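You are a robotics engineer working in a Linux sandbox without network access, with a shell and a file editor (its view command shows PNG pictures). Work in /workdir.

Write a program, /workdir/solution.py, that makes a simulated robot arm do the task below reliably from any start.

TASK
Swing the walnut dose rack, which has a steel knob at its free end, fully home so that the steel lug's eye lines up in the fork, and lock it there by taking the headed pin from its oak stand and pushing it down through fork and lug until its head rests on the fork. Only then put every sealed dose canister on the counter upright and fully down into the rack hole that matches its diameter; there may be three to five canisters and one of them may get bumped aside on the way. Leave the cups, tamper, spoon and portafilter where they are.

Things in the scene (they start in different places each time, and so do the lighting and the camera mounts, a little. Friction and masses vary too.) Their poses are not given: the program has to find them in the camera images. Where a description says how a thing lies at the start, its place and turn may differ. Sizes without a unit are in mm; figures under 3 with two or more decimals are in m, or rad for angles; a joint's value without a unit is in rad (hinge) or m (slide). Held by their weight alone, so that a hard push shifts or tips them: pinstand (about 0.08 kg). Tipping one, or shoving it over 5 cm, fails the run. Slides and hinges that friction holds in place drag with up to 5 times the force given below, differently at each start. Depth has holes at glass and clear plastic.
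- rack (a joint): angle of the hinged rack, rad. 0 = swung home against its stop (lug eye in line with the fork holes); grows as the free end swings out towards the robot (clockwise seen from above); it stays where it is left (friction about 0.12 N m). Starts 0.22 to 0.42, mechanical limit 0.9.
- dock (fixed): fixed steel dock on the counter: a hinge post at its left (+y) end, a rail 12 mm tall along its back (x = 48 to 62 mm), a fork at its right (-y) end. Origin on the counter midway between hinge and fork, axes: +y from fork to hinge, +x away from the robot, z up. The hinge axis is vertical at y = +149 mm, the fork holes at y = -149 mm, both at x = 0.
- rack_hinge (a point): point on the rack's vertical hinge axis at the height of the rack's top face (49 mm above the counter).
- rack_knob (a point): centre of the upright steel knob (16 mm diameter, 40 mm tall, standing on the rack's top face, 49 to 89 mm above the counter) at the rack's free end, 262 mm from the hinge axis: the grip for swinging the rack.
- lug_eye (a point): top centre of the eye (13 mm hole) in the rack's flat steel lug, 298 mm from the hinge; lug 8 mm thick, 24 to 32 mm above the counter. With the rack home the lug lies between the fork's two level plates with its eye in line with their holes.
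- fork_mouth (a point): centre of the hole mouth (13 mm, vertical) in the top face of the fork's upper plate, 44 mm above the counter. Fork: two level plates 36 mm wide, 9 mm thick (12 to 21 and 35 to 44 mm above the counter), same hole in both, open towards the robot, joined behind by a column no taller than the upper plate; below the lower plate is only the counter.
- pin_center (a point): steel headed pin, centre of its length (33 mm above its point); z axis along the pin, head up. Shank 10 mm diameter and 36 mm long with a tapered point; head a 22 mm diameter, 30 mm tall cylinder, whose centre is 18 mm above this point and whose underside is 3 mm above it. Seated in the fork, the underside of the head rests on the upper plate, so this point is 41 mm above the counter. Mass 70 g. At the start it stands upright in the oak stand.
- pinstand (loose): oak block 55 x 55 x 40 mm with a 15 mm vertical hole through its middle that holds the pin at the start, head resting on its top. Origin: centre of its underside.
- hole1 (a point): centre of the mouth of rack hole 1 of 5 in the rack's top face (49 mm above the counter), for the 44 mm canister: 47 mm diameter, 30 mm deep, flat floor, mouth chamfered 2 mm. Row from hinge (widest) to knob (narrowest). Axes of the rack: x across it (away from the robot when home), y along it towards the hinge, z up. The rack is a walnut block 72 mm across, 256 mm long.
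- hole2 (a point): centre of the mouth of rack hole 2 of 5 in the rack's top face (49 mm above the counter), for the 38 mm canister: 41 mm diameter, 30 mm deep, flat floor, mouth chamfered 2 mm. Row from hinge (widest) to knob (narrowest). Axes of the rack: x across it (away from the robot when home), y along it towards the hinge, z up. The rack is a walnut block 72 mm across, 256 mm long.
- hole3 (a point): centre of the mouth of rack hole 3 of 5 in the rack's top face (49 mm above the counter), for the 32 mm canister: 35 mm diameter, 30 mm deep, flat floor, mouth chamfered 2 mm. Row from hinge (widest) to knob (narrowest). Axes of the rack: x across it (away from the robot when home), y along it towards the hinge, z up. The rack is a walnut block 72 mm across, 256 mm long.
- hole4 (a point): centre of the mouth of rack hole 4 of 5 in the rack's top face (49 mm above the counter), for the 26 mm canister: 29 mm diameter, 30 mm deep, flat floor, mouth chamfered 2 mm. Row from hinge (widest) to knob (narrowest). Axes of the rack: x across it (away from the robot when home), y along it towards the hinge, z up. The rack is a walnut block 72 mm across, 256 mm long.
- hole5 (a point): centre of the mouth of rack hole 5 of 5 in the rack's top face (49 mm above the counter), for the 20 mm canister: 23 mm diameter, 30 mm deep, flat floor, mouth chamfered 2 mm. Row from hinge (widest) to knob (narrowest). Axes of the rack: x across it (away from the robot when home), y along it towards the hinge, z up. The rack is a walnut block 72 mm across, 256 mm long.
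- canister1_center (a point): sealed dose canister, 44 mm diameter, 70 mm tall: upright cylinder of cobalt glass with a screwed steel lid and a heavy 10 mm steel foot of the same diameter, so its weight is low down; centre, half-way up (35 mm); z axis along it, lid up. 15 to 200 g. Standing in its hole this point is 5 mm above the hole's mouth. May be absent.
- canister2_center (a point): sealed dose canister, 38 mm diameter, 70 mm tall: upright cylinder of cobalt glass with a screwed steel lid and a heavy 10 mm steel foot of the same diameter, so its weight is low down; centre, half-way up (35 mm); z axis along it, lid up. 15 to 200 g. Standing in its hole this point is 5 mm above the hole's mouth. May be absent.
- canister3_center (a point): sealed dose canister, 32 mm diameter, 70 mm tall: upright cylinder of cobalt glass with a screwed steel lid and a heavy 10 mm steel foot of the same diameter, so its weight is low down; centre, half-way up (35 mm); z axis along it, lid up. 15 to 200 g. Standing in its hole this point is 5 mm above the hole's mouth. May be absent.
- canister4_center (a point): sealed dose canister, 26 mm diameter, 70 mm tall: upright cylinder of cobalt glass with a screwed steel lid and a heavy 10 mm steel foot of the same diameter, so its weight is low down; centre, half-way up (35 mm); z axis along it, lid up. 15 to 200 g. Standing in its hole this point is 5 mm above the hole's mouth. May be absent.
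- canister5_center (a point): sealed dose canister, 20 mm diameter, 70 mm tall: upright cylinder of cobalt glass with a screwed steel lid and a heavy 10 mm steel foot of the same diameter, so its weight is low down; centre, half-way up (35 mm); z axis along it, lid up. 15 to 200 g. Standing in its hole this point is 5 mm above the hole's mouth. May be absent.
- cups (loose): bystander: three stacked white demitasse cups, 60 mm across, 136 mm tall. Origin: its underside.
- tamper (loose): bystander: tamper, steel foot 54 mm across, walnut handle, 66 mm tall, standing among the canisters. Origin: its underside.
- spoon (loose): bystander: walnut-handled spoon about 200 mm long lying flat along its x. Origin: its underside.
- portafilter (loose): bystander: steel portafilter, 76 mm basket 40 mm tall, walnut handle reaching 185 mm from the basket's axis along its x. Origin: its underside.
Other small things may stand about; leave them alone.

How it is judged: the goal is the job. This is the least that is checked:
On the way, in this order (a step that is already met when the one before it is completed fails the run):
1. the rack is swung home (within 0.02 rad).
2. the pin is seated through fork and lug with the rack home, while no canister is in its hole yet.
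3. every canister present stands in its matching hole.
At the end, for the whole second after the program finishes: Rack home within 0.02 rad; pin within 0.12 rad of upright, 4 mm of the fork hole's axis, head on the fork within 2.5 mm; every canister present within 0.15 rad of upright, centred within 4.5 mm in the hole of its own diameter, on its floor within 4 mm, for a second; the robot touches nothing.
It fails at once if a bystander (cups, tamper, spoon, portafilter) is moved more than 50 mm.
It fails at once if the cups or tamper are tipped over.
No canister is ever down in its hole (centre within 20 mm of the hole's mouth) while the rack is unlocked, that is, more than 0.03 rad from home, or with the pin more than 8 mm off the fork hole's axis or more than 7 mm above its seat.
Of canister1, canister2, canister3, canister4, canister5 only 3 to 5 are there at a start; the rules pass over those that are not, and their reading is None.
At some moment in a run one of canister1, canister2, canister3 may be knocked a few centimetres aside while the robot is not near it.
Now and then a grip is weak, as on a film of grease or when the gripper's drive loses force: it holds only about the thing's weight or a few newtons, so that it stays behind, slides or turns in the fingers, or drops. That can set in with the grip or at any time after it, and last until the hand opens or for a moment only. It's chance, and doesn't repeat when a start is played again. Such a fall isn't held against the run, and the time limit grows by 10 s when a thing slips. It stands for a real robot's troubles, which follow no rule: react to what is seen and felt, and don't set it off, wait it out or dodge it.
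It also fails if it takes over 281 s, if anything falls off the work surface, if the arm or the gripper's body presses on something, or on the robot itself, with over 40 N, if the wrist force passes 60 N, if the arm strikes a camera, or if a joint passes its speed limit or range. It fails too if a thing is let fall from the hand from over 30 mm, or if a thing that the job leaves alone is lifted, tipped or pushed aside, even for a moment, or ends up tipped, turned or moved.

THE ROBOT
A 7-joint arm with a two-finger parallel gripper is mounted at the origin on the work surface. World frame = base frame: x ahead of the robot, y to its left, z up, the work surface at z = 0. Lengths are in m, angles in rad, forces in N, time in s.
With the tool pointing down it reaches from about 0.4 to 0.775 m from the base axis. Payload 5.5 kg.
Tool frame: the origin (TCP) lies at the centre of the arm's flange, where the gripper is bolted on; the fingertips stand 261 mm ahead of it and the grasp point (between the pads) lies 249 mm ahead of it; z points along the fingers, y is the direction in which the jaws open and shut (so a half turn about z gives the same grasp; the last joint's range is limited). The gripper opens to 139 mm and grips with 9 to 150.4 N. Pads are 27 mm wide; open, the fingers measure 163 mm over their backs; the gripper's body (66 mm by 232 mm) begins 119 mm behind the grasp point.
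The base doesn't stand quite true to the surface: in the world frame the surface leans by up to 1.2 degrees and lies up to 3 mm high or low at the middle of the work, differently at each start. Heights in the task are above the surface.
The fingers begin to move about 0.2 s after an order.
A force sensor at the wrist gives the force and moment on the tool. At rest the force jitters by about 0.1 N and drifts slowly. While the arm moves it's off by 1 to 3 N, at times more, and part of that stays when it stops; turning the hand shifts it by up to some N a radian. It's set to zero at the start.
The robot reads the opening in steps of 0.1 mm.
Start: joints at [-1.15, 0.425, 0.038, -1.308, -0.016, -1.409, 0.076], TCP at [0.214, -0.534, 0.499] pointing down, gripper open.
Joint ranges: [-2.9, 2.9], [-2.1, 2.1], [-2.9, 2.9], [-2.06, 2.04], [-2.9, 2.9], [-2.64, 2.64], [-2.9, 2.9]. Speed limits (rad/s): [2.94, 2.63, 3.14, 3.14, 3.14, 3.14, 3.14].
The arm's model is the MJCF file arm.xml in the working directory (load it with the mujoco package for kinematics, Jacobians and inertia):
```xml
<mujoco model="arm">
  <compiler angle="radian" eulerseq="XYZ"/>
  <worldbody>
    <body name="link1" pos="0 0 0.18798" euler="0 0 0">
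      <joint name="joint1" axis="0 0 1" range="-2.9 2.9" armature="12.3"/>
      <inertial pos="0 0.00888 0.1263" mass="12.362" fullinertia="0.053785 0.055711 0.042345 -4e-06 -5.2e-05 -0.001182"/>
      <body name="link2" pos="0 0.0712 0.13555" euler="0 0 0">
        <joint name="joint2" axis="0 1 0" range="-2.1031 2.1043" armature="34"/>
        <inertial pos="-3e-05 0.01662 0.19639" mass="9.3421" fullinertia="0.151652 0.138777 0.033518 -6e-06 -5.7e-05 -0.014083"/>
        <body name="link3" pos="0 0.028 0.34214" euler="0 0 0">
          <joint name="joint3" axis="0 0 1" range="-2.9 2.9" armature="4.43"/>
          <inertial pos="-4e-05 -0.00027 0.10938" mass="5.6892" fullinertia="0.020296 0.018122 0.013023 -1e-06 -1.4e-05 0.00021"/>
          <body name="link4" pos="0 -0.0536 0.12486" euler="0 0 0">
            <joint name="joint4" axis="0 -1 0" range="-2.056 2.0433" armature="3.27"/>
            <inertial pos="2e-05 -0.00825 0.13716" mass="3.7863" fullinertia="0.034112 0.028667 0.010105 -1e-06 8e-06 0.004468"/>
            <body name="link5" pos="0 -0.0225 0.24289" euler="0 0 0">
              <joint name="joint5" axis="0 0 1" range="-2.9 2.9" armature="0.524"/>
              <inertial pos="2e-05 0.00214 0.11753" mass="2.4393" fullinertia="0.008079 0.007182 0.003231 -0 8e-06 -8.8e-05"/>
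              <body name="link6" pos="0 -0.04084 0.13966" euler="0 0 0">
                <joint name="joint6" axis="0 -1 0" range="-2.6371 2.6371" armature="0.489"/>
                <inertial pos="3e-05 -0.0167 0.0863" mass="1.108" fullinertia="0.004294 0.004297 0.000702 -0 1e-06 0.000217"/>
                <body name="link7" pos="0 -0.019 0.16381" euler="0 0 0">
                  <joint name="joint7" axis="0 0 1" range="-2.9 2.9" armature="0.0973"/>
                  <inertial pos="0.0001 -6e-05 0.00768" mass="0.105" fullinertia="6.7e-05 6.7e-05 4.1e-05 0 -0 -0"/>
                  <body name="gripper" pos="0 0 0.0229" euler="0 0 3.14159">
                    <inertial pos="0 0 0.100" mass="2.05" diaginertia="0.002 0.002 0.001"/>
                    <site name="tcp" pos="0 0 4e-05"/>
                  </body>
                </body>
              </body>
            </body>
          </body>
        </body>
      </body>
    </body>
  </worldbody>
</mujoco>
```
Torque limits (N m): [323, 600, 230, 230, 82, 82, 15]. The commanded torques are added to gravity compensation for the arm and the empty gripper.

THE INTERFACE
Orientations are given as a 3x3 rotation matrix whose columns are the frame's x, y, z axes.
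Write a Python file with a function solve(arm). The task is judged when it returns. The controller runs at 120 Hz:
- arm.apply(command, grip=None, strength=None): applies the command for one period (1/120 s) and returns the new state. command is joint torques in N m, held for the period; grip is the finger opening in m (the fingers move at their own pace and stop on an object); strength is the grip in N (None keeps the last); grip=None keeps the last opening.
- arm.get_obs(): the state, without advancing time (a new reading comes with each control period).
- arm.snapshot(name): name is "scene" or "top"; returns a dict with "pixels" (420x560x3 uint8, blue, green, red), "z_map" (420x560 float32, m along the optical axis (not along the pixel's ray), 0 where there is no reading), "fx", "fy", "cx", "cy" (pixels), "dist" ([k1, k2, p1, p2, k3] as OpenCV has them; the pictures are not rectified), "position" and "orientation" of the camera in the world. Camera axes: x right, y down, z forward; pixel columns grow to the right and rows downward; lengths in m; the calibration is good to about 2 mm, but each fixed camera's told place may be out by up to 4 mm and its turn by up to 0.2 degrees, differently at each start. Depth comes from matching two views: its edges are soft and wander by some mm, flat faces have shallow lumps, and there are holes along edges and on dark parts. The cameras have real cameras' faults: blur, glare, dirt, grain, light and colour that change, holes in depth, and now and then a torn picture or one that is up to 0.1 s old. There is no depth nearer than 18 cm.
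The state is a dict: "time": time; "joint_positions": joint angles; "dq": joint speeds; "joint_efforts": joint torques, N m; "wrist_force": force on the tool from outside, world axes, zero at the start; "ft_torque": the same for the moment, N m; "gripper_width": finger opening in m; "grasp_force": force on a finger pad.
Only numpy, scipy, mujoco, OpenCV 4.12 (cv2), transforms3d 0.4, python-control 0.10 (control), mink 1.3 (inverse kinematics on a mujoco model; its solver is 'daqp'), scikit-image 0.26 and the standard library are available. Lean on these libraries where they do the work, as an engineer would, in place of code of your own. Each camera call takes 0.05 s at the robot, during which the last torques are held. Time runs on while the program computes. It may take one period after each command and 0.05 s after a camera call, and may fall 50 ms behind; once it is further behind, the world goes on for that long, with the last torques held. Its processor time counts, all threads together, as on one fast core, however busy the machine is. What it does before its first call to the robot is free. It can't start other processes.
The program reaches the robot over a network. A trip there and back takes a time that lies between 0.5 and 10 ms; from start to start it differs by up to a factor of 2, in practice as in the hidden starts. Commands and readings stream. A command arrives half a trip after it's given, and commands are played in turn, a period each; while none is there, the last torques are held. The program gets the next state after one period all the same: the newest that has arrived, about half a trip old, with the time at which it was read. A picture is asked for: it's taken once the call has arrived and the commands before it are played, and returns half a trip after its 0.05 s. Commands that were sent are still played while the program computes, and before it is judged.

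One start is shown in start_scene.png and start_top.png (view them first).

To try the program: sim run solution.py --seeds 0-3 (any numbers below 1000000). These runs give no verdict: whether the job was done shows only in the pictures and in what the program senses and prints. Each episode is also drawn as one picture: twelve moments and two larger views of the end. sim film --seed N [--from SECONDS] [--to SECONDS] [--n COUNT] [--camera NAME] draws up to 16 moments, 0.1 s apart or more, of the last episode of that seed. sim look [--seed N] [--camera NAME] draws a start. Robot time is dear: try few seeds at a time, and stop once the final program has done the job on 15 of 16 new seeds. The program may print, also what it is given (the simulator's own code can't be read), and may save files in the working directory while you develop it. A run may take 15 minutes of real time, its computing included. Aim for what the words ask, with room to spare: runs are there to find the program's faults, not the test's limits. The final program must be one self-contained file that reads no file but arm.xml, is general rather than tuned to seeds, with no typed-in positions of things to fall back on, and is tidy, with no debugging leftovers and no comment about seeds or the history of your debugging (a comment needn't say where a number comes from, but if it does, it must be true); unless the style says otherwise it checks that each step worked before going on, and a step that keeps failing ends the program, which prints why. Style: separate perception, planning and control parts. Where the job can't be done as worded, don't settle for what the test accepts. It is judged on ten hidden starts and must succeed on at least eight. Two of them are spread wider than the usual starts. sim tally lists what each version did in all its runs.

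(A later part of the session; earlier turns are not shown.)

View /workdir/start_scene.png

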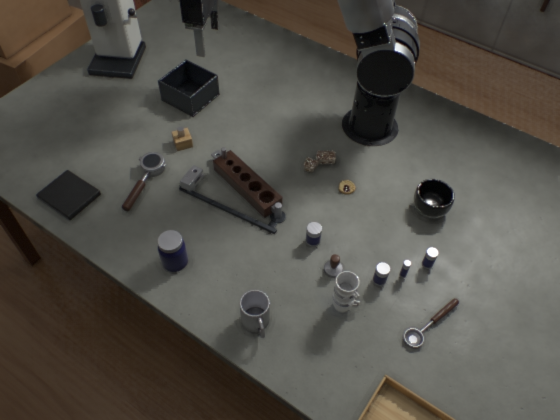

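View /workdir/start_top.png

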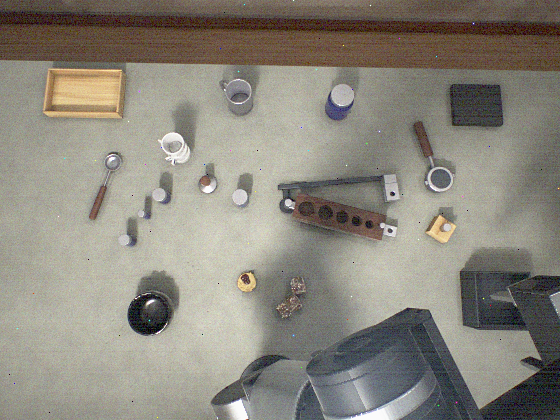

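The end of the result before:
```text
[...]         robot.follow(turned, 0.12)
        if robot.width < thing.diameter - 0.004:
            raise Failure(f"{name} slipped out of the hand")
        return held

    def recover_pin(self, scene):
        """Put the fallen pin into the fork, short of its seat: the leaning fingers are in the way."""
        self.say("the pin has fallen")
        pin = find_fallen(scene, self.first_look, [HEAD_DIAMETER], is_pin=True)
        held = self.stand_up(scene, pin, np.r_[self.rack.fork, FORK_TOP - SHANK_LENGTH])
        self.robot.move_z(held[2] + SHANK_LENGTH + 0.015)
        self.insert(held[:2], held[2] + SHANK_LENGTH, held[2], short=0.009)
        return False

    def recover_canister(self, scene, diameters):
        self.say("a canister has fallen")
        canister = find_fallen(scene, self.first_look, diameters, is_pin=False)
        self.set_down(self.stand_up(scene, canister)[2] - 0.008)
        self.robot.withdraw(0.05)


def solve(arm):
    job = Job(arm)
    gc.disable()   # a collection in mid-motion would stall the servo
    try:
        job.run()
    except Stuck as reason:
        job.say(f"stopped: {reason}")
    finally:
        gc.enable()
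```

```bash
cd /workdir; python - <<'E'
p='src/e_job.py';s=open(p).read()
s=s.replace('''        if has_moved(scene.views[1], View(self.shots("scene", 3), self.camera_frame, self.scene_shift), thing):
            raise Failure(f"{name} has moved")
''','''        if thing is not scene.pin:
            self.check_unmoved(scene)
''')
s=s.replace('''    def find_rack(self):''','''    def check_unmoved(self, scene):
        """Make sure that no canister was knocked since the look. The look after an alarm is trusted."""
        now = View(self.shots("scene", 3), self.camera_frame, self.scene_shift)
        self.alarmed = not self.alarmed and any(has_moved(scene.views[1], now, c) for c in scene.canisters)
        if self.alarmed:
            raise Failure("a canister has moved")

    def find_rack(self):''')
s=s.replace("        self.pin_seated = False\n","        self.pin_seated = self.alarmed = False\n")
s=s.replace("        width = robot.width\n        for offset","        width, borne = robot.width, False\n        for offset")
s=s.replace("self.canister_count = 3\n","self.canister_count = 3      # the fewest there can be, until more are seen\n")
s=s.replace("seated = self.recover_pin(scene)","self.recover_pin(scene)").replace('''        if scene.pin and not scene.pinned:
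''','''        seated = False
        if scene.pin and not scene.pinned:
''').replace('''        else:
            seated = False
        if not seated:''','''        if not seated:''').replace("short=0.009)\n        return False\n","short=0.009)\n")
s=s.replace('''        """Lower the load into a hole and let go. `mouth` and `seat` are heights of the grasp point.

''','''        """Lower the load into a hole and let go, `short` above its seat at the most.

        `mouth` and `seat` are the heights of the grasp point when it enters and when it is down.
''')
s=s.replace('''        """Take the load to above `goal`. If the grip weakens, put it down again where that is safe."""''','''        """Take a load, `size` across, to above `goal`. If the grip weakens, put it down where that is safe."""''')
open(p,'w').write(s)
p='src/c_plan.py';s=open(p).read()
s=s.replace("    pedestal = heights[cell_of(thing.xy)]\n","    pedestal = min(heights[cell_of(thing.xy)], grasp - TIP_LENGTH - 0.002)\n")
s=s.replace("""        return canister.top, len(grasp.yaws), round(grasp.clearance, 3), -np.linalg.norm(canister.xy - WORK_MIDDLE[:2])
""","""        distance = np.linalg.norm(canister.xy - WORK_MIDDLE[:2])
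        return canister.top, len(grasp.yaws), round(grasp.clearance, 3), -distance

""")
s=s.replace('''def box(*spans):
    return np.stack(np.meshgrid(*(np.linspace(a, b, int((b - a) / 0.008) + 2) for a, b in spans)), -1).reshape(-1, 3)''','''def box(*spans):
    """Points that fill a box."""
    ticks = [np.linspace(low, high, int((high - low) / 0.008) + 2) for low, high in spans]
    return np.stack(np.meshgrid(*ticks), -1).reshape(-1, 3)''')
s=s.replace('''    """A better place for a fallen thing: poses to grip and lay it down, the opening, and plan_righting()."""''','''    """Move a fallen thing to where it can be stood up.

    Returns the poses to grip it and to lay it down, its width in that grip, the opening to
    approach with, and the poses of plan_righting() at the new place.
    """''')
open(p,'w').write(s)
p='src/a_head.py';s=open(p).read()
s=s.replace("# Parts, measured in the camera pictures.","# Parts, measured with the cameras and the gripper.");open(p,'w').write(s)
E
cat src/*.py > solution.py; awk 'length>120' solution.py; python - <<'E'
import re
s=open('/workdir/solution.py').read()
for n in set(re.findall(r'\b[A-Z][A-Z_]{3,}\b',s))|set(re.findall(r'def (\w+)',s)):
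    if len(re.findall(r'\b'+n+r'\b',s))<2:print('once',n)
import sys;sys.path.insert(0,'dev')
from lk import *
for sd in (11,12,14,13,15):
    B=bursts(sd);f,r,sh=setup(B);o=[]
    for k in range(4,len(B)):
        if B[k][1]=='scene' and B[k-1][1]=='scene':
            V=[View(B[k-2][2],f),View(B[k-1][2],f,sh)];S=survey(V,r);n=View(B[k][2],f,sh)
            o.append((int(B[k][0]),[int(has_moved(V[1],n,c)) for c in S.canisters]))
    print(sd,o)
    tops=[k for k in range(2,len(B)) if B[k][1]=='top']
    V=[View(B[tops[0]][2],f),View(B[tops[0]+1][2],f,sh)];S=survey(V,r)
    print('  vs later looks',[[int(has_moved(V[1],View(B[k+1][2],f,sh),c)) for c in S.canisters] for k in tops[1:4]])
E
time sim run solution.py --seeds 100-103
```

```text
once MORPH_ELLIPSE
once BORDER_REPLICATE
once solve
once TM_SQDIFF
once MORPH_CLOSE
once INTER_NEAREST
11 [(34, [0, 0, 0]), (56, [0, 0, 0]), (78, [0, 0]), (98, [0])]
  vs later looks [[0, 0, 0], [1, 0, 0], [1, 1, 0]]
12 [(33, [0, 0, 0, 0, 0]), (57, [0, 0, 0, 0, 0]), (81, [0, 0, 0, 0]), (104, [0, 0, 0]), (129, [0, 0]), (155, [0])]
  vs later looks [[0, 0, 0, 0, 0], [0, 0, 1, 0, 0], [0, 0, 1, 1, 0]]
14 [(33, [0, 0, 0]), (56, [0, 0, 0]), (81, [0, 0]), (102, [0])]
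  vs later looks [[0, 1, 0], [0, 1, 1], [1, 1, 1]]
13 [(34, [0, 0, 0]), (91, [0, 0, 0]), (110, [0, 0]), (132, [0, 0]), (161, [0]), (218, [0])]
  vs later looks [[0, 0, 0], [1, 0, 0], [1, 0, 0]]
15 [(34, [1, 0, 0]), (92, [0, 0, 0]), (112, [0, 0, 0]), (133, [0, 0]), (159, [0]), (219, [0])]
  vs later looks [[1, 0, 0], [1, 0, 0], [1, 0, 0]]
seed 100: ran (125.1 s, 6.58 s of it while the program computed)
  peaks (forces smoothed over 0.04 s; joint_speed as a share of its limit): {'wrist_N': 16.69, 'joint_speed': 0.54}
  printed:
       3.0 s  found the rack 0.41 rad from home
      18.2 s  touch corrects the cameras by [ 2.8  4.7 -1.2] mm
      31.8 s  the rack is home
      52.5 s  the rack is locked
      71.0 s  the 44 mm canister stands in hole 1
      94.0 s  the 26 mm canister stands in hole 4
     108.7 s  the grip on the canister is weak: gripping again
     119.2 s  the 38 mm canister stands in hole 2
     122.5 s  done: the rack is locked and holds 3 canisters
seed 101: ran (160.16 s, 7.64 s of it while the program computed)
  peaks (forces smoothed over 0.04 s; joint_speed as a share of its limit): {'wrist_N': 9.27, 'joint_speed': 0.54}
  printed:
       3.0 s  found the rack 0.27 rad from home
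      17.8 s  touch corrects the cameras by [ 0.3 -0.5 -1.5] mm
      30.8 s  the rack is home
      50.5 s  the rack is locked
      67.6 s  the 20 mm canister stands in hole 5
      88.4 s  the 44 mm canister stands in hole 1
     111.2 s  the 32 mm canister stands in hole 3
     133.3 s  the 38 mm canister stands in hole 2
     154.8 s  the 26 mm canister stands in hole 4
     158.0 s  done: the rack is locked and holds 5 canisters
seed 102: ran (124.37 s, 7.18 s of it while the program computed)
  peaks (forces smoothed over 0.04 s; joint_speed as a share of its limit): {'wrist_N': 12.35, 'joint_speed': 0.54}
  printed:
       3.2 s  found the rack 0.35 rad from home
      18.2 s  touch corrects the cameras by [-3.5 -2.2 -1.8] mm
      32.2 s  the rack is home
      42.5 s  the load is unsteady and there is no place to put it down: going on
      57.3 s  the rack is locked
      75.9 s  the 20 mm canister stands in hole 5
      87.0 s  the grip on the canister is weak: gripping again
      97.1 s  the 44 mm canister stands in hole 1
     118.1 s  the 38 mm canister stands in hole 2
     121.9 s  done: the rack is locked and holds 3 canisters
seed 103: ran (117.79 s, 5.34 s of it while the program computed)
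  peaks (forces smoothed over 0.04 s; joint_speed as a share of its limit): {'wrist_N': 20.07, 'joint_speed': 0.54}
  printed:
       3.1 s  found the rack 0.39 rad from home
      18.0 s  touch corrects the cameras by [-0.2 -7.1 -1.8] mm
      32.3 s  the rack is home
      53.5 s  the rack is locked
      71.2 s  the 44 mm canister stands in hole 1
      93.5 s  the 26 mm canister stands in hole 4
     112.4 s  the 38 mm canister stands in hole 2
     115.8 s  done: the rack is locked and holds 3 canisters
seed 100 drawn, picture: /workdir/pics/film_42_100.png
seed 101 drawn, picture: /workdir/pics/film_42_101.png
seed 102 drawn, picture: /workdir/pics/film_42_102.png
seed 103 drawn, picture: /workdir/pics/film_42_103.png
4 run

real	6m13.683s
user	0m0.053s
sys	0m0.023s
```

```bash
cd /workdir; cat > dev/ends.py <<'E'
import cv2,glob,sys,numpy as np,os
rows=[]
for s in sys.argv[1:]:
    im=cv2.imread(max(glob.glob(f'pics/film_*_{s}.png'),key=os.path.getmtime))
    a=cv2.resize(im[:225,:300][10:200,10:290],None,fx=2,fy=2,interpolation=cv2.INTER_CUBIC)[:378]
    r=np.hstack([a,cv2.resize(im[675:,600:][20:398,20:580],(560,378)),cv2.resize(im[675:,:600][100:352,50:550],None,fx=1.5,fy=1.5,interpolation=cv2.INTER_CUBIC)])
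    cv2.putText(r,s,(5,30),0,1,(0,255,255),2);rows.append(r)
cv2.imwrite('data/g.png',np.vstack(rows))
E
python dev/ends.py 100 101 102 103; md5sum solution.py
```

View /workdir/data/g.png

```text
ed18cb802beb69a44f65e2b864f9e26e  solution.py
```

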